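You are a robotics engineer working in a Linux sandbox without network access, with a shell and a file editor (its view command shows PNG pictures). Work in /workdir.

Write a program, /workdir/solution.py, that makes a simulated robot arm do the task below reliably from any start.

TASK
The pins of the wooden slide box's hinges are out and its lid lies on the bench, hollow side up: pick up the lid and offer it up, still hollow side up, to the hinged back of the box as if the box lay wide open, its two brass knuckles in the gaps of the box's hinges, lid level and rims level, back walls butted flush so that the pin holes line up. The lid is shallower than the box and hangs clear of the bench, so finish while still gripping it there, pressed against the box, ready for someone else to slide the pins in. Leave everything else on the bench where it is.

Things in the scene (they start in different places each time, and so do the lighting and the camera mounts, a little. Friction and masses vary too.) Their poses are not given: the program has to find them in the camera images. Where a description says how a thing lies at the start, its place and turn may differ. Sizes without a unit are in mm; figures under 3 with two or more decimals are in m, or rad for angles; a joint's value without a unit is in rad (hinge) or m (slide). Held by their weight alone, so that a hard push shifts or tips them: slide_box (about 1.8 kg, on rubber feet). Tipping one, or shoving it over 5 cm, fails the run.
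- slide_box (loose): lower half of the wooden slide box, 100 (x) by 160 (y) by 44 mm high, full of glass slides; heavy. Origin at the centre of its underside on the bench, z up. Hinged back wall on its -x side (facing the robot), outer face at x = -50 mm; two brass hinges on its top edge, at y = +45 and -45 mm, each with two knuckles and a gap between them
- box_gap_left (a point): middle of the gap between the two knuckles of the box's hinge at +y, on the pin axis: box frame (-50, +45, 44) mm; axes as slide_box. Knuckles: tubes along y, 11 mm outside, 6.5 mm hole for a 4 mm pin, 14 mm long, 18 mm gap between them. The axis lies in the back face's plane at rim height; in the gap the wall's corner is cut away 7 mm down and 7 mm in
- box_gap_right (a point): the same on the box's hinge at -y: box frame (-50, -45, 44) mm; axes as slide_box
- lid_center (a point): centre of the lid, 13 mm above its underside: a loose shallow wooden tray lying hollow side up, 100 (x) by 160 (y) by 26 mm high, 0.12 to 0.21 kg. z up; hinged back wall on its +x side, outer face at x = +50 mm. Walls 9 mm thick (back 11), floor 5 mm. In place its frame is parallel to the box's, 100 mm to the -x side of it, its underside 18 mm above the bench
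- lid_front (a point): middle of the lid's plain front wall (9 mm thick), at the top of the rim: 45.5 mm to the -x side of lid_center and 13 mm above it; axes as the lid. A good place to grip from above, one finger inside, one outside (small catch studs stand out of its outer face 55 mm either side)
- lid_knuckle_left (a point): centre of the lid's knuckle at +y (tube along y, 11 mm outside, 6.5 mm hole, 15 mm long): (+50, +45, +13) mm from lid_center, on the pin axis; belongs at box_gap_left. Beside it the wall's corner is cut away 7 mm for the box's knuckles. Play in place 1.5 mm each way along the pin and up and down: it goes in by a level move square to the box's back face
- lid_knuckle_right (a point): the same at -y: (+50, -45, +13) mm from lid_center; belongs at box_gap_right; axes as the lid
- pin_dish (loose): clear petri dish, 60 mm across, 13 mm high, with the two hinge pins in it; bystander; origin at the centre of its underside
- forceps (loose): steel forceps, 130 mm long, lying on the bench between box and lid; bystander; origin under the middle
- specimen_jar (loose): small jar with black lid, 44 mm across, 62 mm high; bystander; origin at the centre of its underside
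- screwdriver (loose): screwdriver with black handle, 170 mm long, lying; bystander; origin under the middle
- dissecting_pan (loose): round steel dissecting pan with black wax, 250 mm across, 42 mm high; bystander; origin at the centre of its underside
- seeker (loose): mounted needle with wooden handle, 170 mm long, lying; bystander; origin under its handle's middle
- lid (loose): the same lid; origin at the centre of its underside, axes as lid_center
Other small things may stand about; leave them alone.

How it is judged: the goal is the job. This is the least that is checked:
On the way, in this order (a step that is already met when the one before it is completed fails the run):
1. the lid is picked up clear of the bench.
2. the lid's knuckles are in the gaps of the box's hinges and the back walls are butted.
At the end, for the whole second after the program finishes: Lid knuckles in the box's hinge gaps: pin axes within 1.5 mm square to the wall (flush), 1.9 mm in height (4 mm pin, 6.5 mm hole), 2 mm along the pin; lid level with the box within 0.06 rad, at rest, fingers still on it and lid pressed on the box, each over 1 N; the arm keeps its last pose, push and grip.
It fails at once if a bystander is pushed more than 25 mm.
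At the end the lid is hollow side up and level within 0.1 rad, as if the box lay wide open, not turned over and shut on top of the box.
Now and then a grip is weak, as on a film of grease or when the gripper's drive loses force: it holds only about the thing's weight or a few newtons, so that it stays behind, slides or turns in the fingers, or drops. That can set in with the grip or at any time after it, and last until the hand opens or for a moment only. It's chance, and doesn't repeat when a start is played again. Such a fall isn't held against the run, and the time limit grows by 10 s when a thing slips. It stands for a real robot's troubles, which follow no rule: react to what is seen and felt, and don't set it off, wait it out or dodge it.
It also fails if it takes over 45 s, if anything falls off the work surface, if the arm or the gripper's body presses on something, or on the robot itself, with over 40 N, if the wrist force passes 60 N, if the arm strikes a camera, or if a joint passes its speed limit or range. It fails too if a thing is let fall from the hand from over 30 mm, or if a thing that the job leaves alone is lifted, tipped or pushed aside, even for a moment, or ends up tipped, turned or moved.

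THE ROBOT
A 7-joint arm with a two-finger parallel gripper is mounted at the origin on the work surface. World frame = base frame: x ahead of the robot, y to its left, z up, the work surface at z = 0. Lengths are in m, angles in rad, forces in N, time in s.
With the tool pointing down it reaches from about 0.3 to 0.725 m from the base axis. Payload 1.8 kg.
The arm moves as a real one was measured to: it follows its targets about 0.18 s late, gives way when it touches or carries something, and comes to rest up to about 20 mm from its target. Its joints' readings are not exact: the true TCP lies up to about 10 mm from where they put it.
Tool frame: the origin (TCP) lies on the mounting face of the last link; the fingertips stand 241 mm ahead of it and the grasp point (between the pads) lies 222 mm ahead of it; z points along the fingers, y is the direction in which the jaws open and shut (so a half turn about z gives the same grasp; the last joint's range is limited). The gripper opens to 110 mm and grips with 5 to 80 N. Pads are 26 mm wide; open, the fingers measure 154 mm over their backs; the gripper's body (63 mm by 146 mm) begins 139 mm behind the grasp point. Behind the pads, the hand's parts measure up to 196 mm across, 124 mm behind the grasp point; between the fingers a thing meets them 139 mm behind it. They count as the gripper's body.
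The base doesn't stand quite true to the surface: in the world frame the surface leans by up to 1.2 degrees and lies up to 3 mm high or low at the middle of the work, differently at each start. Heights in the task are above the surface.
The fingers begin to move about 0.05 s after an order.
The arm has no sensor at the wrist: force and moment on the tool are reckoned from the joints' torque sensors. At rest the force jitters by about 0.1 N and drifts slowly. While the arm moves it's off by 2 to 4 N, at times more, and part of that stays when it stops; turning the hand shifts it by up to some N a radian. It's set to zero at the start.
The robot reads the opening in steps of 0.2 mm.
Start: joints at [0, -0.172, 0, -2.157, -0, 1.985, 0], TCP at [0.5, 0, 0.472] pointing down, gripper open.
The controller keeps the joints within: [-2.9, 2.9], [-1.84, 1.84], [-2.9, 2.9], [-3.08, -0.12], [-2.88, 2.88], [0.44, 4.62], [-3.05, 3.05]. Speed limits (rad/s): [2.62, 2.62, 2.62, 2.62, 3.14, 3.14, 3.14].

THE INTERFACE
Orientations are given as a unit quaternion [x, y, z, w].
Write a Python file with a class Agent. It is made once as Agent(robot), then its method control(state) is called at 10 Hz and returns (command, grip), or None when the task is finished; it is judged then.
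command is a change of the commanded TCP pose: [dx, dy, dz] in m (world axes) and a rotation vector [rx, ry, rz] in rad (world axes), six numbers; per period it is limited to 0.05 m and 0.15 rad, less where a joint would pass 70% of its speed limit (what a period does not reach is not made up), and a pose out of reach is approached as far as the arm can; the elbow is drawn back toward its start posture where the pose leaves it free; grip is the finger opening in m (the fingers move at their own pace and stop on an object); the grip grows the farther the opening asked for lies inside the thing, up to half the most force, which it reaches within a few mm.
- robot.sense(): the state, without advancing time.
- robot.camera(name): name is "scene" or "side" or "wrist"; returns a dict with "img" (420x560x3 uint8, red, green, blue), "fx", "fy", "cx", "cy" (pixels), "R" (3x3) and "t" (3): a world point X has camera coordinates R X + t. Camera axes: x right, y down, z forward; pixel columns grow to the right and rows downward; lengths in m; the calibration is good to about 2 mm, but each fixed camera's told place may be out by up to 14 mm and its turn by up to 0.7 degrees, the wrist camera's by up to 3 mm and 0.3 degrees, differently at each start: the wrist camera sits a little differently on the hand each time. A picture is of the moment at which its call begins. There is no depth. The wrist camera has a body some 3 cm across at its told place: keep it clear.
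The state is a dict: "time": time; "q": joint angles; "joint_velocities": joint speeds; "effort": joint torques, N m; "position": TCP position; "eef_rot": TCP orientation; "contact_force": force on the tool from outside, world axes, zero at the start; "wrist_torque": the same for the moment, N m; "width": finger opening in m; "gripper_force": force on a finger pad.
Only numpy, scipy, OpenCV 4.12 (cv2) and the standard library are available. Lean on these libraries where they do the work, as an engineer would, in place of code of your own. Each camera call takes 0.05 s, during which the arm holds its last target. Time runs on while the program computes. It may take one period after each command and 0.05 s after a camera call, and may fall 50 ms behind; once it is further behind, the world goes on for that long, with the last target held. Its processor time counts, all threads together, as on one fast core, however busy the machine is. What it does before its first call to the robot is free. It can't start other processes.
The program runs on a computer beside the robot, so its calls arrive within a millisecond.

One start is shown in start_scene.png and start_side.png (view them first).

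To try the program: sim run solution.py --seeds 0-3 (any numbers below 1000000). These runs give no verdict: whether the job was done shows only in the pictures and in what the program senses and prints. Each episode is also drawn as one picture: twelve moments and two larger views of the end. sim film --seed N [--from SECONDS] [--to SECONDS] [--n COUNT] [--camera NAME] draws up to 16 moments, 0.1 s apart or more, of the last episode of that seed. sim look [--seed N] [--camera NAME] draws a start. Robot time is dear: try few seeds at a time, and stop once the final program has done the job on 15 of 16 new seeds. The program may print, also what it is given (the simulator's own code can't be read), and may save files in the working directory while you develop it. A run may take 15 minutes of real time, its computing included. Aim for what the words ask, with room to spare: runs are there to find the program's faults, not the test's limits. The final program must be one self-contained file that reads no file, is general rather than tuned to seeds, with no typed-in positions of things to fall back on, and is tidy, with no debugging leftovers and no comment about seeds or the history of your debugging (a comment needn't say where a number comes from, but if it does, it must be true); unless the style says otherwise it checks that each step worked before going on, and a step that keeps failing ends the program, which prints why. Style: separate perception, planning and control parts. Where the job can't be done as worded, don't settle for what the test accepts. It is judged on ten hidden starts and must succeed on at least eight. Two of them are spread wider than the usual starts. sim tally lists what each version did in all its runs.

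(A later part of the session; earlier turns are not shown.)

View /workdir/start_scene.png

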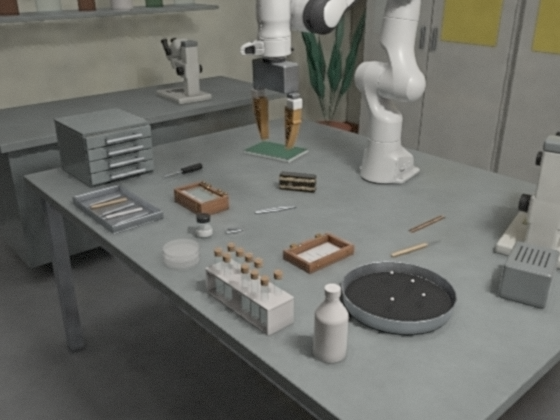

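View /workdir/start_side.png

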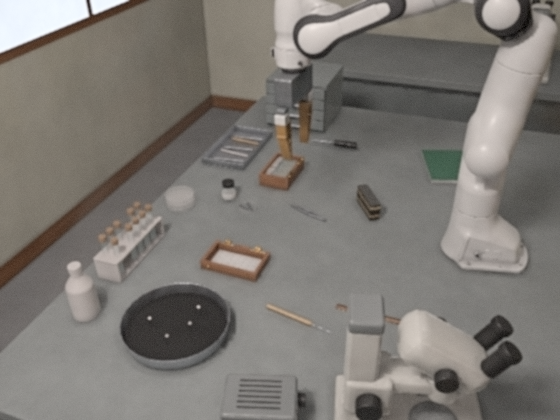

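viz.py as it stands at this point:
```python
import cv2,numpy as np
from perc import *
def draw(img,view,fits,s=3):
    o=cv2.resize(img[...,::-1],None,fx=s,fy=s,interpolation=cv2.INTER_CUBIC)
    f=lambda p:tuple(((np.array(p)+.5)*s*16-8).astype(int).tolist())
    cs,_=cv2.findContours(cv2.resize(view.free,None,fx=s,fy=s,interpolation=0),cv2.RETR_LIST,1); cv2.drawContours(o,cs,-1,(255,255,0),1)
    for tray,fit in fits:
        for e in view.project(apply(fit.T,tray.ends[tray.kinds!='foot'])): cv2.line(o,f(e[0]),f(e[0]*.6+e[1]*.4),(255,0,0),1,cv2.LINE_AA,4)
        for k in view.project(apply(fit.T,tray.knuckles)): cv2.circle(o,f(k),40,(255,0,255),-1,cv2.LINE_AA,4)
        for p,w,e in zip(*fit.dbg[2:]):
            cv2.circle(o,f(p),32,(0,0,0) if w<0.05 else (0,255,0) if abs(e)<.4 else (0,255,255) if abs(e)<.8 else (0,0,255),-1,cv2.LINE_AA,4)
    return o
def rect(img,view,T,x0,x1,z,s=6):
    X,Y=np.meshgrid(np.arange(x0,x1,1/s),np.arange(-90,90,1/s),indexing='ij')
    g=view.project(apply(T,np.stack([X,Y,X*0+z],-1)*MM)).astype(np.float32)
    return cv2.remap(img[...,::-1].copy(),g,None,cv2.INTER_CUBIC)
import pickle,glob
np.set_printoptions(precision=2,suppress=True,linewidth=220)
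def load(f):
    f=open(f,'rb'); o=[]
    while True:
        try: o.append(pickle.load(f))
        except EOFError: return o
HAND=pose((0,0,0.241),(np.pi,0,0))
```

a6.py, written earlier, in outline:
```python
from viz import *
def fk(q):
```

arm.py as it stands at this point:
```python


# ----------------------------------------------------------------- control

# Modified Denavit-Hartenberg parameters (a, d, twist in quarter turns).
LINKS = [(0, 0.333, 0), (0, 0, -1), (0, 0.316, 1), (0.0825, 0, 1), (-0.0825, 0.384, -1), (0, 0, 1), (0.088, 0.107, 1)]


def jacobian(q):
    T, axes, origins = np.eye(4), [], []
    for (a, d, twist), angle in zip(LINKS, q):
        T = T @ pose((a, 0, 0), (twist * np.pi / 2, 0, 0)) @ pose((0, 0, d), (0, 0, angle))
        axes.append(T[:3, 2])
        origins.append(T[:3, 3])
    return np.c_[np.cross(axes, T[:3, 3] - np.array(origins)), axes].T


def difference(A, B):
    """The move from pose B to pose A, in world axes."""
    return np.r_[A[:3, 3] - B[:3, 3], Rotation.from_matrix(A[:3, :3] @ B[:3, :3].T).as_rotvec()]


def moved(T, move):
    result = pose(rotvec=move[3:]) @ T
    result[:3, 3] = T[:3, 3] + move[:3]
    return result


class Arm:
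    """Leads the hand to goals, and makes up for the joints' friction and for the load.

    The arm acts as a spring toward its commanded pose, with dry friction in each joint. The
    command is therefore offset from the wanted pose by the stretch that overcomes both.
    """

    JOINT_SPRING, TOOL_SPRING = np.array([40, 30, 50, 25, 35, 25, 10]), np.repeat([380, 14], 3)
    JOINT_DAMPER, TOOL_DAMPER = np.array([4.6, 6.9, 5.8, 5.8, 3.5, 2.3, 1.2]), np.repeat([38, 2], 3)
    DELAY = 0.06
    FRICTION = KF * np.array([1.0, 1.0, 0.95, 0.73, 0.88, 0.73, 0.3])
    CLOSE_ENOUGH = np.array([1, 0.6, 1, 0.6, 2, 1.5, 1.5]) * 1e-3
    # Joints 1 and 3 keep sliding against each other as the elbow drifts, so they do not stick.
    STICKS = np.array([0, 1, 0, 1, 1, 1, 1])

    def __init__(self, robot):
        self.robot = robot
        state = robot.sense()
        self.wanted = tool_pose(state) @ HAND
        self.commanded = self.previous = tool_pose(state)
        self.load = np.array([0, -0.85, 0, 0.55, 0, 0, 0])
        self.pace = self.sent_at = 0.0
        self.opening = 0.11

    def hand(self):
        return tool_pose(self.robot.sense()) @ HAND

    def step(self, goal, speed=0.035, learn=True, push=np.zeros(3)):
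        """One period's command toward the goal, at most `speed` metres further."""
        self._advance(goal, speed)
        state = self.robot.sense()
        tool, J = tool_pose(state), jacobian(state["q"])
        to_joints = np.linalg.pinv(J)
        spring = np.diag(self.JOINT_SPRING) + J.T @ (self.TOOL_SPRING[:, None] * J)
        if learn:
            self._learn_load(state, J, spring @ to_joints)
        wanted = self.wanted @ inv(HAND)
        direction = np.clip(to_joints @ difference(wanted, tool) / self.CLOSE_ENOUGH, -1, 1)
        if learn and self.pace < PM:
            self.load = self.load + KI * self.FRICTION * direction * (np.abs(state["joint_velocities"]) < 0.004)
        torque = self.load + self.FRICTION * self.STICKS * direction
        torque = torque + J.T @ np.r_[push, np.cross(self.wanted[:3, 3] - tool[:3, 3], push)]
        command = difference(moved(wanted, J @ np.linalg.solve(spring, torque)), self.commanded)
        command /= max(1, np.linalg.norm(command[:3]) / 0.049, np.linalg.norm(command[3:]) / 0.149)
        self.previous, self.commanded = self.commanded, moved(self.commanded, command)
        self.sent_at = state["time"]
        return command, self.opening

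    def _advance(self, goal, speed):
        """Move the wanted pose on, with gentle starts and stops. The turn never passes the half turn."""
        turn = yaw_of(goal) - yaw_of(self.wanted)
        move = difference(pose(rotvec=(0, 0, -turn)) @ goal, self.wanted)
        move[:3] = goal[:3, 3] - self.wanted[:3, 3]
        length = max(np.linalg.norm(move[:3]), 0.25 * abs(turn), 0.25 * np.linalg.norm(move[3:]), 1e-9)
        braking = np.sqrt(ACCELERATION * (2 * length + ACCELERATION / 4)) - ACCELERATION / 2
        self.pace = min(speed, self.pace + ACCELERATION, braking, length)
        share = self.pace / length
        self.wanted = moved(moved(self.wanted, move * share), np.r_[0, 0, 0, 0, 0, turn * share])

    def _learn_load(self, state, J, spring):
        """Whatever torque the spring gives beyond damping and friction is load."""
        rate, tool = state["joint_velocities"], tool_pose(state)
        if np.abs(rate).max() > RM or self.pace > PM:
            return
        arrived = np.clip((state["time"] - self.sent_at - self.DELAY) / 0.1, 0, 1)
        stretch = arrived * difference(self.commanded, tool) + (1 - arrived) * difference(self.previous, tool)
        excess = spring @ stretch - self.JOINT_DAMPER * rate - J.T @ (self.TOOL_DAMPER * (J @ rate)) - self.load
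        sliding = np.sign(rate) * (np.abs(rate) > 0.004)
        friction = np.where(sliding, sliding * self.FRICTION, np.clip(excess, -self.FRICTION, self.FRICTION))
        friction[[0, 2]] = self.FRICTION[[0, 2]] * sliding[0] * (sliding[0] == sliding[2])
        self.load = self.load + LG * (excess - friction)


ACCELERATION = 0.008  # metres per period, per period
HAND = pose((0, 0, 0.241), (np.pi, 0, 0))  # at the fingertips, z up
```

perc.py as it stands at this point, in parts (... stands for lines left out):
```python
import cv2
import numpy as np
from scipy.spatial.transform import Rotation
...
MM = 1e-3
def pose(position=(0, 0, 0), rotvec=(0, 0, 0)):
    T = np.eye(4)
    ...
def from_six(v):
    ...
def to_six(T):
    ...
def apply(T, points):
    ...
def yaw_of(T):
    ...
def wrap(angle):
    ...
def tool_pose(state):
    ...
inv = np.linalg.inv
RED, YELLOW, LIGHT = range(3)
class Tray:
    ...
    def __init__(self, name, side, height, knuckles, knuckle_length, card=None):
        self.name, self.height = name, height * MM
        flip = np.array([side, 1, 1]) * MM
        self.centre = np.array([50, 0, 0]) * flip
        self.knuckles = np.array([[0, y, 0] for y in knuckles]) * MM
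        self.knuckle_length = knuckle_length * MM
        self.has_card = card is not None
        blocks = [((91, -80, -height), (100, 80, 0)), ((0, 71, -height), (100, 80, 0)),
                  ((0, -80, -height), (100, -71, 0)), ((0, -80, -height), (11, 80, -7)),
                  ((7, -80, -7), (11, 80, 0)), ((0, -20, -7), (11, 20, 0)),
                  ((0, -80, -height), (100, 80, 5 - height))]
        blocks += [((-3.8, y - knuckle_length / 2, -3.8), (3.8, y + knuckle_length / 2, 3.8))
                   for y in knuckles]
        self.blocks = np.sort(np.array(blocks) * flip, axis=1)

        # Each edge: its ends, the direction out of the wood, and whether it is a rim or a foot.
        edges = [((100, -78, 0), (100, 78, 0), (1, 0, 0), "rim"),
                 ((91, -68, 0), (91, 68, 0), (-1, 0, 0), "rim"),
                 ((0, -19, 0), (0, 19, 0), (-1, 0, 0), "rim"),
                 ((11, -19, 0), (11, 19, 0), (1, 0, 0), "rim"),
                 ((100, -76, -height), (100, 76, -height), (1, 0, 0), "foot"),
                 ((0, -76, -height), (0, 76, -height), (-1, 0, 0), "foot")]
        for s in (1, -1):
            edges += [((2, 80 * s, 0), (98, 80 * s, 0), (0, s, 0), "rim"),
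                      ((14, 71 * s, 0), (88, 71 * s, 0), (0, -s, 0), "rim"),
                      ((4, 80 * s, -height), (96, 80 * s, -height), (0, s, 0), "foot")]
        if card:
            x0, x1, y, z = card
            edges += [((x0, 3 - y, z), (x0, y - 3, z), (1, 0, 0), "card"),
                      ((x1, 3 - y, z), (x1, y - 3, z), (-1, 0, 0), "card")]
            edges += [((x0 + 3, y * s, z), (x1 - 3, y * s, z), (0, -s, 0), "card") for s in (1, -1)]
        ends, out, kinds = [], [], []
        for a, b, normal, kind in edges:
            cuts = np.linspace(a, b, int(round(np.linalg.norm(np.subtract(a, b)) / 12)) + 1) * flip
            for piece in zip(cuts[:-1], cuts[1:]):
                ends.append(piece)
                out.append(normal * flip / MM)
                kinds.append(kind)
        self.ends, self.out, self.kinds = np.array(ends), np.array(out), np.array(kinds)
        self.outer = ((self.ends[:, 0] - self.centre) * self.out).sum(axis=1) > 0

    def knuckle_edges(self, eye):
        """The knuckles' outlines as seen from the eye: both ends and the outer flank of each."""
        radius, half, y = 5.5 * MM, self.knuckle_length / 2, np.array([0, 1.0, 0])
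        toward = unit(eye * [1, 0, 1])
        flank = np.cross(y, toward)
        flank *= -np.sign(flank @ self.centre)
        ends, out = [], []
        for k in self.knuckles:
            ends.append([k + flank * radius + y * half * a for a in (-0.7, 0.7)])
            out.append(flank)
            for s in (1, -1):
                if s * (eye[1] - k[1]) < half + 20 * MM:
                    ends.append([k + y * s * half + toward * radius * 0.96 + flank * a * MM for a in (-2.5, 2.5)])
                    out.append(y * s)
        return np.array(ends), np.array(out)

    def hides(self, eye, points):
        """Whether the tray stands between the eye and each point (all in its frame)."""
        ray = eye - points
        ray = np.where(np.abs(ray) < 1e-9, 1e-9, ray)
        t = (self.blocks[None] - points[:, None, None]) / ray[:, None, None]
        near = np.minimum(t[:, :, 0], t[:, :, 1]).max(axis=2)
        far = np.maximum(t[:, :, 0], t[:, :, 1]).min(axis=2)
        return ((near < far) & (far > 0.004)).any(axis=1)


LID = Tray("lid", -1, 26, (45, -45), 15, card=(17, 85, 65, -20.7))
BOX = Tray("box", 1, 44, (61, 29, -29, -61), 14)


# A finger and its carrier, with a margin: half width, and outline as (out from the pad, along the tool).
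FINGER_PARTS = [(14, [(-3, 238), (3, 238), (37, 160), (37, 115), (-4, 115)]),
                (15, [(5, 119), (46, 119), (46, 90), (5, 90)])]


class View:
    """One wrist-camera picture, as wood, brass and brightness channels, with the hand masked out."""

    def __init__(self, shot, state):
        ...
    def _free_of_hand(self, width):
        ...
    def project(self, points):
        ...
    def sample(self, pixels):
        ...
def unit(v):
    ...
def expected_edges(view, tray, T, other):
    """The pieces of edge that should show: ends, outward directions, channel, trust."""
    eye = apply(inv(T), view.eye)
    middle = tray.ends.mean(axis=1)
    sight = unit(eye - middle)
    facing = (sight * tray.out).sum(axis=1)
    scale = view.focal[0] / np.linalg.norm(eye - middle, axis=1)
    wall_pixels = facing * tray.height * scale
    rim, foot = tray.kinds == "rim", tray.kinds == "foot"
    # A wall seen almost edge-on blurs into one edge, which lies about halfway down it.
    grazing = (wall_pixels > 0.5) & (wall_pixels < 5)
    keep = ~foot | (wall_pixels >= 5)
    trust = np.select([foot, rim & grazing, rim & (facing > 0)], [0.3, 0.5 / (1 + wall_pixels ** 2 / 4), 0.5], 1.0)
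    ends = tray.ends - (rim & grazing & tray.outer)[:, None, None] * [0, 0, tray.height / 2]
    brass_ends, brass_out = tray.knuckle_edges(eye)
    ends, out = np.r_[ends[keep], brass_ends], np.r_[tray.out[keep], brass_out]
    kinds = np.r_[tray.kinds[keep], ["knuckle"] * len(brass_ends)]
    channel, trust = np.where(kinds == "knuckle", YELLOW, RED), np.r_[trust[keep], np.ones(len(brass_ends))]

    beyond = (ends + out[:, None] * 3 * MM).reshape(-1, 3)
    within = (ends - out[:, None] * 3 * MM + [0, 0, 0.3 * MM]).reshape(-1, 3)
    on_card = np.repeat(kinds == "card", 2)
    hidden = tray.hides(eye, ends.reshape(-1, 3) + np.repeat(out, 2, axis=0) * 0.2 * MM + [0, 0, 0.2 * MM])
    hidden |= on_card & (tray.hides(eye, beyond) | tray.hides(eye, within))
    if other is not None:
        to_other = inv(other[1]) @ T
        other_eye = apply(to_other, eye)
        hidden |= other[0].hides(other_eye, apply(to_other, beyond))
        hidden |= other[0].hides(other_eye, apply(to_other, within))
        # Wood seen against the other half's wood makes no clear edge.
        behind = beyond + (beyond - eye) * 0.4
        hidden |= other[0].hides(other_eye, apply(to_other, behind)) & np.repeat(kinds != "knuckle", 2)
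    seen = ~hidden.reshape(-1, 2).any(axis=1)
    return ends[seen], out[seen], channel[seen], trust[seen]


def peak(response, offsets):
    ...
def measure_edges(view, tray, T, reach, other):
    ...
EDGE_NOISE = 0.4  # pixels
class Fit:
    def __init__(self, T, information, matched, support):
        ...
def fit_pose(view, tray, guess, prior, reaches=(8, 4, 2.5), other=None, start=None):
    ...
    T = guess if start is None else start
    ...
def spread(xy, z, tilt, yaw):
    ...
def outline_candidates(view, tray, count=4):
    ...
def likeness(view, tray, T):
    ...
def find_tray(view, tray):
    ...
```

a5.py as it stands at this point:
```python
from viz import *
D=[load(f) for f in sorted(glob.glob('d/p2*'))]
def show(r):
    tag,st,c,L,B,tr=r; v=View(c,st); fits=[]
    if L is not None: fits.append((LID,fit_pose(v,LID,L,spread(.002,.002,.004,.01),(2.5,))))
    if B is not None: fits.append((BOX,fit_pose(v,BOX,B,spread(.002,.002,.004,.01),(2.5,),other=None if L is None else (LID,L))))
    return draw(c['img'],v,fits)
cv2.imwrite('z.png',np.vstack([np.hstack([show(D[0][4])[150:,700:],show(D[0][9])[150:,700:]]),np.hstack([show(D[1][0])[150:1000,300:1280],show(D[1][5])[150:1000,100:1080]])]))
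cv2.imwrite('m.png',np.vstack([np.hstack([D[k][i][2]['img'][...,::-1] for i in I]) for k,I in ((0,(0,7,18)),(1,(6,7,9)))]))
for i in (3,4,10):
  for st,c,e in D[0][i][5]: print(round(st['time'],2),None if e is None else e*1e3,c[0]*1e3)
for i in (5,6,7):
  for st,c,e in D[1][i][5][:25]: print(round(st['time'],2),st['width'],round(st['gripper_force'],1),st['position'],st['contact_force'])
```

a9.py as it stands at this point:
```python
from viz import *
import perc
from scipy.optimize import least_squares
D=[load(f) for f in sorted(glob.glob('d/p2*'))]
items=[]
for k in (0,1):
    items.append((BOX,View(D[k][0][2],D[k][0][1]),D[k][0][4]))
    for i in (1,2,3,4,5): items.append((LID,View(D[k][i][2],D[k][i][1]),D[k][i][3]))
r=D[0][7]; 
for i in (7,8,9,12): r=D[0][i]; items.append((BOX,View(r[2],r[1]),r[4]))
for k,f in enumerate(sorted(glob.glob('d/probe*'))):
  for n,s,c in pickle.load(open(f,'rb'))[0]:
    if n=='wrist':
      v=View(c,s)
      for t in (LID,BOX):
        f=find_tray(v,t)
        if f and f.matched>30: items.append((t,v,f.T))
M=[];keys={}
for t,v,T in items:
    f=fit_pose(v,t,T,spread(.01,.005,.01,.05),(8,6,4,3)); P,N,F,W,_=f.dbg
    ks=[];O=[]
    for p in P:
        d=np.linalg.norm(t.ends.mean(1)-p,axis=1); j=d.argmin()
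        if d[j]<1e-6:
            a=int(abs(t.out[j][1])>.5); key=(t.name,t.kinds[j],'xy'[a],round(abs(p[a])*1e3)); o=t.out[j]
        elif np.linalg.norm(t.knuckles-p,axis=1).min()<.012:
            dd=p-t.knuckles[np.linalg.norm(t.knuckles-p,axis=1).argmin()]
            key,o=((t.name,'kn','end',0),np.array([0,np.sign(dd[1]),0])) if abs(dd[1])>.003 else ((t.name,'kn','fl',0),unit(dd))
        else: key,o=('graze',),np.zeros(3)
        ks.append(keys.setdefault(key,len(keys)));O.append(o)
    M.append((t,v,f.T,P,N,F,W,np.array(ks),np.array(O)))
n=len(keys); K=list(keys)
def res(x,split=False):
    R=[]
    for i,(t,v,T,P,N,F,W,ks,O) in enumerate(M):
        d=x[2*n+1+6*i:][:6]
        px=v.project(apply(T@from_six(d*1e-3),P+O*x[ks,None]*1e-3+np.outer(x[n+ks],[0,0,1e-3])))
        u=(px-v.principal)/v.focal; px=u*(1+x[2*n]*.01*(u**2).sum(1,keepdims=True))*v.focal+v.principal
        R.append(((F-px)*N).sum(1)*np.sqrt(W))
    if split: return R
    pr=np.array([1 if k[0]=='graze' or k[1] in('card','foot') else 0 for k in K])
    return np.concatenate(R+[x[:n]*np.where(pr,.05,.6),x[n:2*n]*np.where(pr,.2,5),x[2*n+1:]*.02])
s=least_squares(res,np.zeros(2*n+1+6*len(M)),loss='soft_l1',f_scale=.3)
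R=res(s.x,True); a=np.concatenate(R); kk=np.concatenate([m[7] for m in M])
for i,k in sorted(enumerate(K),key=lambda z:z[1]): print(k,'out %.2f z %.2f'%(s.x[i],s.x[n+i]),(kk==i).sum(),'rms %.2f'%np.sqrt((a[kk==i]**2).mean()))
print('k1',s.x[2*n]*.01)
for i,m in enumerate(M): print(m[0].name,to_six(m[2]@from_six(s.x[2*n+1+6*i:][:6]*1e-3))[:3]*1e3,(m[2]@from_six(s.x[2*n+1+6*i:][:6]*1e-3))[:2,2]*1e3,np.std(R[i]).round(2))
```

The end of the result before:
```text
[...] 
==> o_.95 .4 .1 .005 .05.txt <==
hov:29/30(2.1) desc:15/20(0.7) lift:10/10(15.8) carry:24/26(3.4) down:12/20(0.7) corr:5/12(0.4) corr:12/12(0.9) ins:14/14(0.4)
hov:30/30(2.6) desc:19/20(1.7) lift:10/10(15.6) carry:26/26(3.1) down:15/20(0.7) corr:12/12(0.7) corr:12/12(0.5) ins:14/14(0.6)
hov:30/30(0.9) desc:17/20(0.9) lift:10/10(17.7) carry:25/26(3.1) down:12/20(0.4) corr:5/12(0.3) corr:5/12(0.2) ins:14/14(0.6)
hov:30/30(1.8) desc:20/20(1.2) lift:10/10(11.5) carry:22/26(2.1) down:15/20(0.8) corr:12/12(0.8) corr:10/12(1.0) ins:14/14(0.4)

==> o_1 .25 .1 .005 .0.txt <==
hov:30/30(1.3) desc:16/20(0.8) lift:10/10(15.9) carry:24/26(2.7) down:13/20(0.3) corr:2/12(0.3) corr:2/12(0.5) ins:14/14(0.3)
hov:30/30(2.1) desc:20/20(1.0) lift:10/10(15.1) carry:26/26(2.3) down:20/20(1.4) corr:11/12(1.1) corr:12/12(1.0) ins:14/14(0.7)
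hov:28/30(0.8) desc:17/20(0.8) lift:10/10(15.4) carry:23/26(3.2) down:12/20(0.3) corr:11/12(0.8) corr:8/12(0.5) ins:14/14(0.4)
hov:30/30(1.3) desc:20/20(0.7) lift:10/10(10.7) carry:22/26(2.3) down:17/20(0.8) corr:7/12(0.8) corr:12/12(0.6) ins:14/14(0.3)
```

```bash
cd /workdir; python3 - <<'E'
s=open('arm.py').read()
s=s.replace("> RM or self.pace > PM","> 0.1 or self.pace > 0.005").replace("KF *","0.85 *").replace("LG *","0.25 *")
a=s.index("        if learn and self.pace < PM"); b=s.index("        torque = self.load + self.F")
s=s[:a]+s[b:]
open('arm.py','w').write(s)
s=open('perc.py').read()
s=s.replace("card=(17, 85, 65, -20.7)","card=(15.7, 86, 65, -20.7)")
s=s.replace('''                      ((4, 80 * s, -height)''','''                      ((11, 24 * s, 0.3), (11, 66 * s, 0.3), (1, 0, 0), "leaf"),
                      ((4, 80 * s, -height)''')
s=s.replace('''np.where(kinds == "knuckle", YELLOW, RED)''','''np.where(np.isin(kinds, ("knuckle", "leaf")), YELLOW, RED)''')
s=s.replace('''        ends, out = [], []
        for k in self.knuckles:
            ends.append([k + flank * radius + y * half * a for a in (-0.7, 0.7)])
            out.append(flank)
''','''        ends, out = [], []
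        for k in self.knuckles:
''').replace("        flank *= -np.sign(flank @ self.centre)\n","")
s=s.replace("(46, 119), (46, 90)","(42, 119), (42, 90)")
open('perc.py','w').write(s)
E
sed -i "s/D=\[load(f) for f in sorted(glob.glob('d\/p2\*'))\]/&\nimport sys/; s/^for k,f in enumerate(sorted(glob.glob('d\/probe/for i in (6,8,9):\n    r=D[1][i]; items.append((LID,View(r[2],r[1]),r[3]))\n&/" a9.py; python3 a9.py | head -32
cat > a5.py <<'E'
from viz import *
D=[load(f) for f in sorted(glob.glob('d/p2*'))]
def show(r):
    tag,st,c,L,B,tr=r; v=View(c,st); fits=[]
    l=fit_pose(v,LID,L,spread(.003,.003,.05,.01)); b=fit_pose(v,BOX,B,spread(.005,.005,.004,.01),other=(LID,l.T))
    print(to_six(inv(v.tool@HAND)@l.T)*1e3,l.matched,l.support,np.sqrt(np.diag(inv(l.information)))*1e3,to_six(b.T)*1e3,b.matched,b.support,np.sqrt(np.diag(inv(b.information)))*1e3,to_six(inv(b.T)@l.T)*1e3)
    return draw(c['img'],v,[(LID,l),(BOX,b)])
o=[show(D[1][i])[60:1150,800:] for i in (7,9,10,14)]
cv2.imwrite('z.png',np.vstack([np.hstack(o[:2]),np.hstack(o[2:])]))
E
python3 a5.py
```

View /workdir/z.png

```text
('box', np.str_('foot'), 'x', 0) out 0.10 z 0.40 73 rms 0.15
('box', np.str_('foot'), 'y', 80) out -0.19 z 0.03 16 rms 0.14
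('box', 'kn', 'end', 0) out -0.18 z -0.00 61 rms 0.29
('box', np.str_('leaf'), 'x', 11) out -0.22 z 0.02 99 rms 0.28
('box', np.str_('rim'), 'x', 0) out -0.02 z -0.00 33 rms 0.33
('box', np.str_('rim'), 'x', 11) out 0.05 z -0.02 39 rms 0.42
('box', np.str_('rim'), 'x', 91) out 0.79 z -0.00 78 rms 0.36
('box', np.str_('rim'), 'x', 100) out 0.32 z -0.01 85 rms 0.18
('box', np.str_('rim'), 'y', 71) out 0.15 z 0.01 122 rms 0.41
('box', np.str_('rim'), 'y', 80) out 0.13 z -0.01 135 rms 0.18
('graze',) out 0.00 z -2.00 128 rms 0.24
('lid', np.str_('card'), 'x', 16) out -0.12 z 0.00 176 rms 0.09
('lid', np.str_('card'), 'x', 86) out 0.11 z -0.26 154 rms 0.16
('lid', np.str_('card'), 'y', 65) out -0.12 z 0.78 137 rms 0.23
('lid', np.str_('foot'), 'x', 100) out -1.12 z 0.02 3 rms 0.19
('lid', np.str_('foot'), 'y', 80) out -0.53 z 0.01 8 rms 0.08
('lid', 'kn', 'end', 0) out -0.18 z -0.00 46 rms 0.29
('lid', np.str_('leaf'), 'x', 11) out -0.62 z 0.01 132 rms 0.32
('lid', np.str_('rim'), 'x', 0) out 0.15 z -0.02 60 rms 0.18
('lid', np.str_('rim'), 'x', 11) out 0.76 z 0.01 62 rms 0.30
('lid', np.str_('rim'), 'x', 91) out -0.03 z 0.03 199 rms 0.20
('lid', np.str_('rim'), 'x', 100) out -0.13 z -0.01 152 rms 0.28
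('lid', np.str_('rim'), 'y', 71) out 0.26 z 0.00 173 rms 0.34
('lid', np.str_('rim'), 'y', 80) out 0.10 z -0.01 212 rms 0.18
k1 -0.0003057572720001324
box [ 599.19 -186.63   46.53] [-0.69 19.46] 0.36
lid [566.21 187.08  24.98] [-8.22 15.77] 0.24
lid [567.48 187.98  25.88] [-13.6   13.23] 0.21
lid [566.74 188.37  25.61] [-13.23   8.07] 0.24
lid [566.26 188.82  25.6 ] [-11.24  11.27] 0.27
lid [567.41 188.4   25.6 ] [-15.79  10.52] 0.26
box [604.85 166.66  50.03] [-5.76  1.98] 0.21
[   18.49   -96.31    14.83    21.62     5.2  -1565.29] 53 0.9137931034482759 [0.1  0.09 0.25 5.01 5.43 1.79] [ 608.74  161.78   49.43    0.54   -9.64 -219.97] 14 0.4375 [2.21 0.48 4.14 3.92 4.   3.26] [-37.91  -2.26  59.78   5.54  72.76  -4.11]
[   18.66   -96.34    14.43    -1.94    23.18 -1567.24] 53 0.9137931034482759 [0.1  0.08 0.24 4.86 5.23 1.76] [ 607.91  160.63   47.95    0.52  -10.17 -218.16] 17 0.5483870967741935 [1.02 5.   1.7  3.88 3.9  2.99] [-24.51   0.42   0.42 -22.89  80.84   6.07]
[   18.66   -96.34    14.37    -1.66    22.34 -1567.14] 54 0.9310344827586207 [0.1  0.08 0.23 4.9  5.21 1.81] [ 607.24  160.05   48.24    0.34   -9.97 -218.9 ] 11 0.4782608695652174 [2.28 0.62 4.04 3.91 4.   3.  ] [-13.56   0.68  -4.38 -23.54  84.06   8.99]
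[   18.79   -96.37     9.74    40.1     55.93 -1563.25] 44 0.8301886792452831 [0.12 0.09 0.28 5.11 5.86 2.13] [ 612.34  159.85   49.7     0.3   -10.14 -216.45] 11 0.4074074074074074 [2.31 0.57 4.33 3.91 4.   2.87] [ -6.62   0.62  -7.18 -14.33 125.75   6.72]
```

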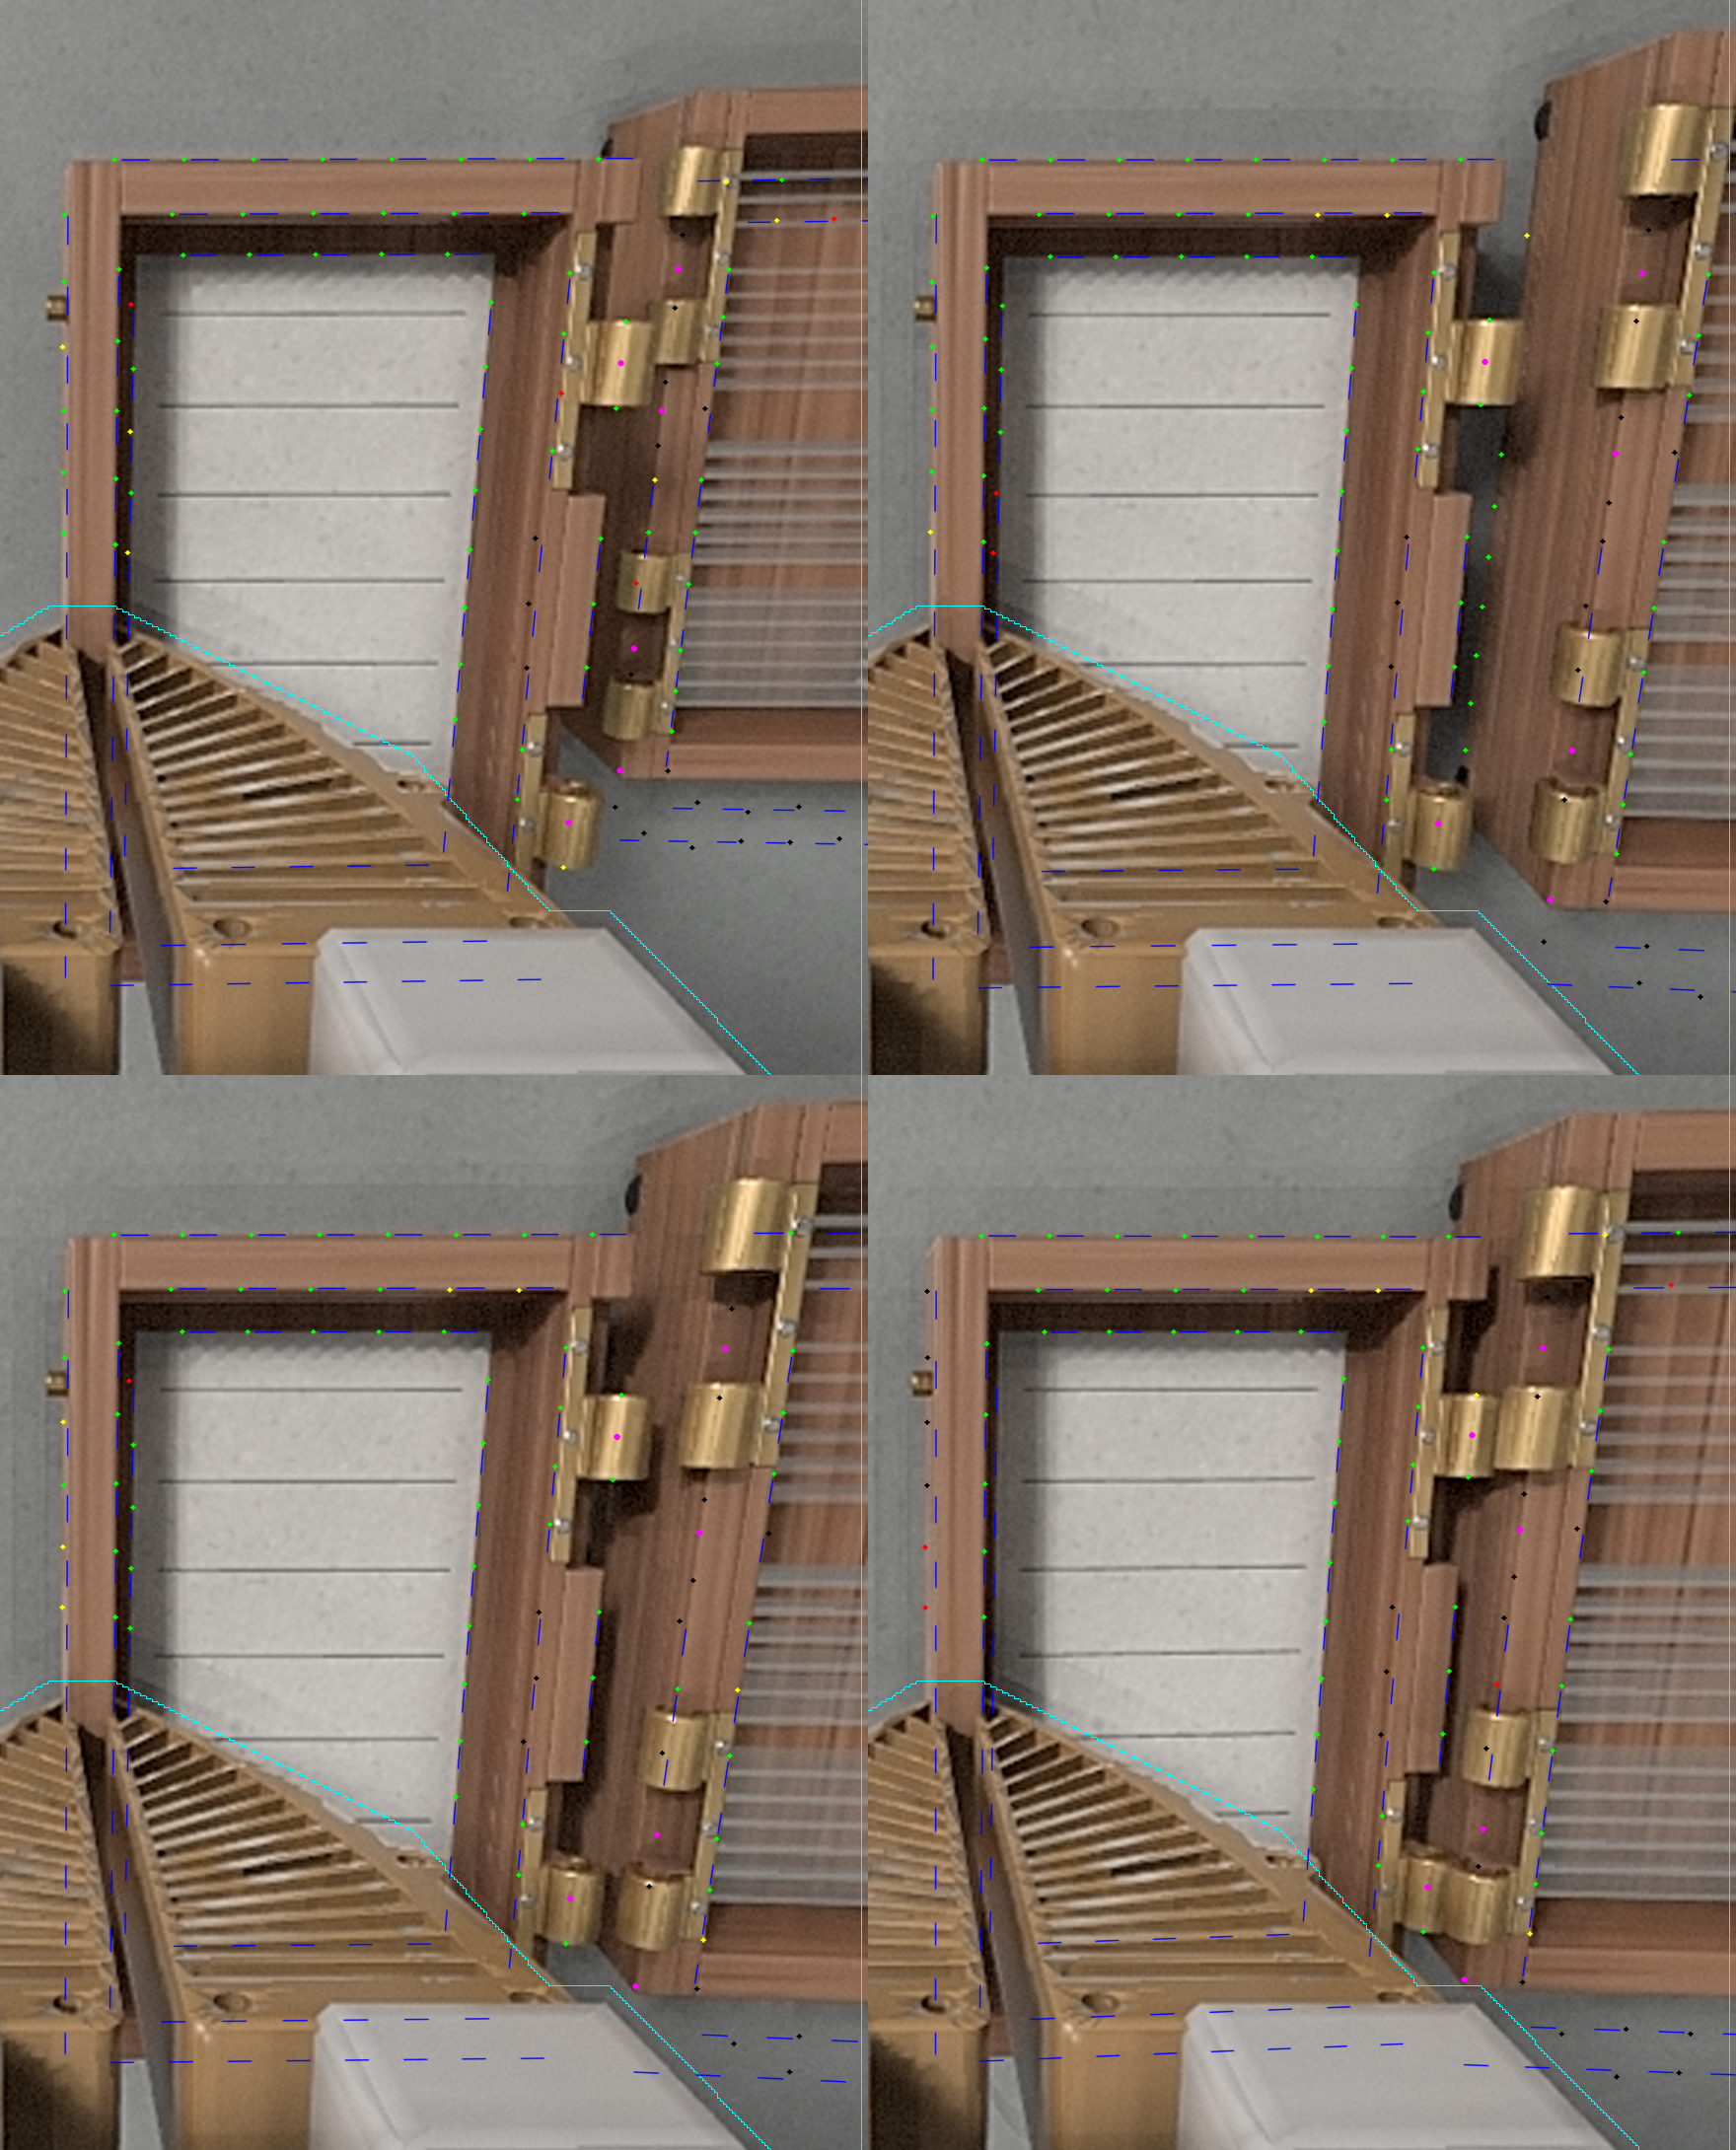

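```bash
cd /workdir; cat > a15.py <<'E'
from a6 import *
from scipy.optimize import least_squares
np.set_printoptions(precision=1)
D=[load(f) for f in sorted(glob.glob('d/p2*'))][::-1]
PR=[pickle.load(open(f,'rb'))[0] for f in sorted(glob.glob('d/probe*'))]
for k in (0,1):
    obs=[]
    for s,c in [(s,c) for n,s,c in PR[k] if n=='wrist']+[(r[1],r[2]) for r in D[k][:5]]+([(r[1],r[2]) for r in D[k][7:11]] if k else []):
        v=View(c,s)
        for j,t in enumerate((LID,BOX)):
            f=find_tray(v,t)
            if f and f.matched>25 and f.support>.7: obs.append((j,s['q'],inv(v.tool)@f.T,f.T,f.information))
    T0=[[o[3] for o in obs if o[0]==j][0] for j in (0,1)]
    for name,sig in (('q7',np.r_[[1e-6]*6,.1]),('all',np.r_[[.01]*6,.1])):
      def res(x,raw=False):
        R=[]
        for j,q,rel,_,I in obs:
            e=to_six(inv(fk(q+x[:7]*sig)[0]@from_six(x[7:13]*np.r_[[.002]*3,[.003]*3])@rel)@T0[j]@from_six(x[13+6*j:19+6*j]*.01))
            R.append(e*1e3 if raw else np.linalg.cholesky(inv(inv(I)*2+np.diag([.0003]*3+[.001]*3)**2)).T@e)
        return np.array(R) if raw else np.concatenate(R+[x[:13]])
      s=least_squares(res,np.zeros(25),loss='soft_l1'); print(k,name,s.cost,s.x[:7]*sig*1e3,s.x[7:13]*[2,2,2,3,3,3]); print(np.c_[[o[0] for o in obs],res(s.x,True)])
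E
python3 a15.py
```

```text
0 q7 152.92531823880913 [-0.   0.  -0.  -0.   0.  -0.  77.9] [ 1.   8.1 -0.2 22.9 -0.3  0.1]
[[  0.    1.1  -0.6  -2.8 -27.2  17.4  -0.8]
 [  1.    0.2   2.2  -1.2  -1.2  -7.4   0.3]
 [  0.   -0.2   0.6  -3.1 -30.   18.9   8. ]
 [  1.   -2.8   2.4  -0.1  -3.   -6.8   7.1]
 [  1.    0.2  -1.8  -1.1   1.7 -13.8   4.8]
 [  0.   -0.2   3.8  -1.4 -13.9  -4.2   5.3]
 [  0.   -0.8   2.4   1.9  25.5  15.3   2.6]
 [  1.    1.8  -4.6  -3.9   1.8  38.   -4.2]
 [  1.   -0.2  -0.4   1.6  30.2 -17.2  -1.1]
 [  0.   -0.2   2.1   0.5   2.3 -11.6   0. ]
 [  0.    0.1  -0.3  -0.1 -10.6  -9.4  -3.4]
 [  0.    0.2  -1.    0.3  -6.8  -4.6  -2.6]
 [  0.    0.3  -1.5   0.2  -6.4  -7.1  -3.5]]
0 all 17.58706048928712 [  0.    3.   -0.4  -5.7  21.2 -11.3  61. ] [ 1.5 -1.4 -0.3 -2.7  2.2  0. ]
[[  0.    0.5  -0.3  -1.1  -2.9   9.6  -5.3]
 [  1.    0.1  -0.1   0.6  -3.7  -6.1  -1.9]
 [  0.    0.4  -0.1  -1.   -6.6  10.1  -2.1]
 [  1.   -0.5  -0.5   1.5  -6.9  -5.9  -0.6]
 [  1.   -0.    0.    0.1   8.6 -15.8   2.2]
 [  0.   -0.3   0.    0.6   1.  -10.6   0.7]
 [  0.    0.4  -0.    0.2   5.4   7.2   1.7]
 [  1.   -0.2  -0.1   0.8  -5.8   4.8  -1.8]
 [  1.    0.1  -0.   -0.5   5.6   0.6   0.4]
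 [  0.   -0.3   0.2   0.2   0.9 -10.3  -0.2]
 [  0.   -0.1  -0.   -0.2  -9.8  -8.   -1.8]
 [  0.   -0.1  -0.    0.1  -5.2  -2.7  -0. ]
 [  0.   -0.   -0.    0.   -4.1  -4.9  -0.4]]
1 q7 64.34450816379193 [ 0.   0.  -0.  -0.   0.  -0.  65.6] [ 1.2  8.7  0.2 23.9 -4.2  0.1]
[[  0.   -2.   -0.6  -1.3   4.2  -1.5   0.9]
 [  0.    0.2  -1.4  -1.5  -8.7 -10.9   7.2]
 [  1.   -0.    1.6   0.4  -4.8 -12.2   7.1]
 [  0.    1.1   4.   -0.5  13.7 -11.3   1.6]
 [  1.    0.   -0.8   0.3  27.2   4.5  -1.8]
 [  0.   -0.   -1.5   0.6 -19.7   5.9   0.1]
 [  0.    0.1  -0.3  -0.1 -11.5   1.9  -2.1]
 [  0.   -0.    0.3   0.1  -4.5   4.4  -1.9]
 [  0.   -0.1   0.9  -0.   -6.6   5.6  -3.2]]
1 all 6.770747239950183 [  0.    8.3  -5.9  -0.7  19.7 -12.1  62.4] [1.7 2.  0.  0.2 0.6 0. ]
[[  0.    0.1  -0.1  -0.4  -0.4   7.6  -0.4]
 [  0.    0.   -0.1  -0.9 -11.7  -1.7   0.7]
 [  1.    0.    0.2   0.2  -5.    1.3  -0.1]
 [  0.    0.    0.1   0.    0.    2.   -0. ]
 [  1.    0.   -0.2  -0.1  11.   -0.2  -0.1]
 [  0.   -0.    0.1  -0.1  -3.9   1.    0.8]
 [  0.    0.   -0.1  -0.1   0.3  -4.4  -0.4]
 [  0.   -0.   -0.1   0.1   6.7  -2.6   0.4]
 [  0.   -0.1  -0.    0.1   4.   -1.8  -0.3]]
```

```bash
cd /workdir; python3 - <<'E'
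from viz import *
D=load(sorted(glob.glob('d/p2*'))[0])
for r in D[5:8]:
  for st,c,e in r[5][:22]: print(round(st['time'],2),st['width'],round(st['gripper_force'],1),round(st['position'][2],3))
E
sim film --seed 1 --from 11.5 --to 14.5 --n 12 --camera side; rm pics/look*; for s in $(seq 22 69); do sim look --seed $s --camera side; done >/dev/null; python3 -c "
import cv2,numpy as np,glob
F=sorted(glob.glob('pics/look*'),key=lambda f:int(f.split('_')[1][:-4]))
I=[cv2.imread(f)[110:330,90:400] for f in F]
cv2.imwrite('m.png',np.vstack([np.hstack(I[i:i+6]) for i in range(0,48,6)]))
"
```

View /workdir/m.png

```text
11.18 0.034068 0.0 0.252
11.33 0.024883 0.0 0.253
11.43 0.00668 40.0 0.253
11.53 0.00668 40.0 0.253
11.63 0.008183 7.7 0.253
11.78 0.008517 5.0 0.253
11.88 0.00835 5.0 0.256
11.98 0.006346 4.9 0.267
12.08 0.000835 0.0 0.289
12.18 0.0005009999999999999 0.0 0.316
12.28 0.0005009999999999999 0.0 0.338
12.38 0.0005009999999999999 0.0 0.351
12.48 0.0005009999999999999 0.0 0.351
12.58 0.0005009999999999999 0.0 0.343
12.68 0.0005009999999999999 0.0 0.333
12.78 0.0005009999999999999 0.0 0.325
12.88 0.0005009999999999999 0.0 0.32
12.98 0.0005009999999999999 0.0 0.32
13.08 0.0005009999999999999 0.0 0.321
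13.18 0.0005009999999999999 0.0 0.323
13.28 0.0005009999999999999 0.0 0.325
13.43 0.0005009999999999999 0.0 0.327
13.53 0.0005009999999999999 0.0 0.327
13.63 0.0005009999999999999 0.0 0.327
13.73 0.0005009999999999999 0.0 0.327
13.83 0.0005009999999999999 0.0 0.327
13.93 0.0005009999999999999 0.0 0.328
14.03 0.0005009999999999999 0.0 0.33
14.13 0.0005009999999999999 0.0 0.331
14.23 0.0005009999999999999 0.0 0.332
14.33 0.0005009999999999999 0.0 0.332
14.43 0.0005009999999999999 0.0 0.332
14.53 0.0005009999999999999 0.0 0.333
14.63 0.0005009999999999999 0.0 0.333
14.73 0.0005009999999999999 0.0 0.333
14.83 0.0005009999999999999 0.0 0.334
14.93 0.0005009999999999999 0.0 0.334
15.03 0.0005009999999999999 0.0 0.334
15.13 0.0005009999999999999 0.0 0.335
15.23 0.0005009999999999999 0.0 0.335
15.33 0.0005009999999999999 0.0 0.335
15.43 0.0005009999999999999 0.0 0.335
picture: /workdir/pics/part_2_1.png
```

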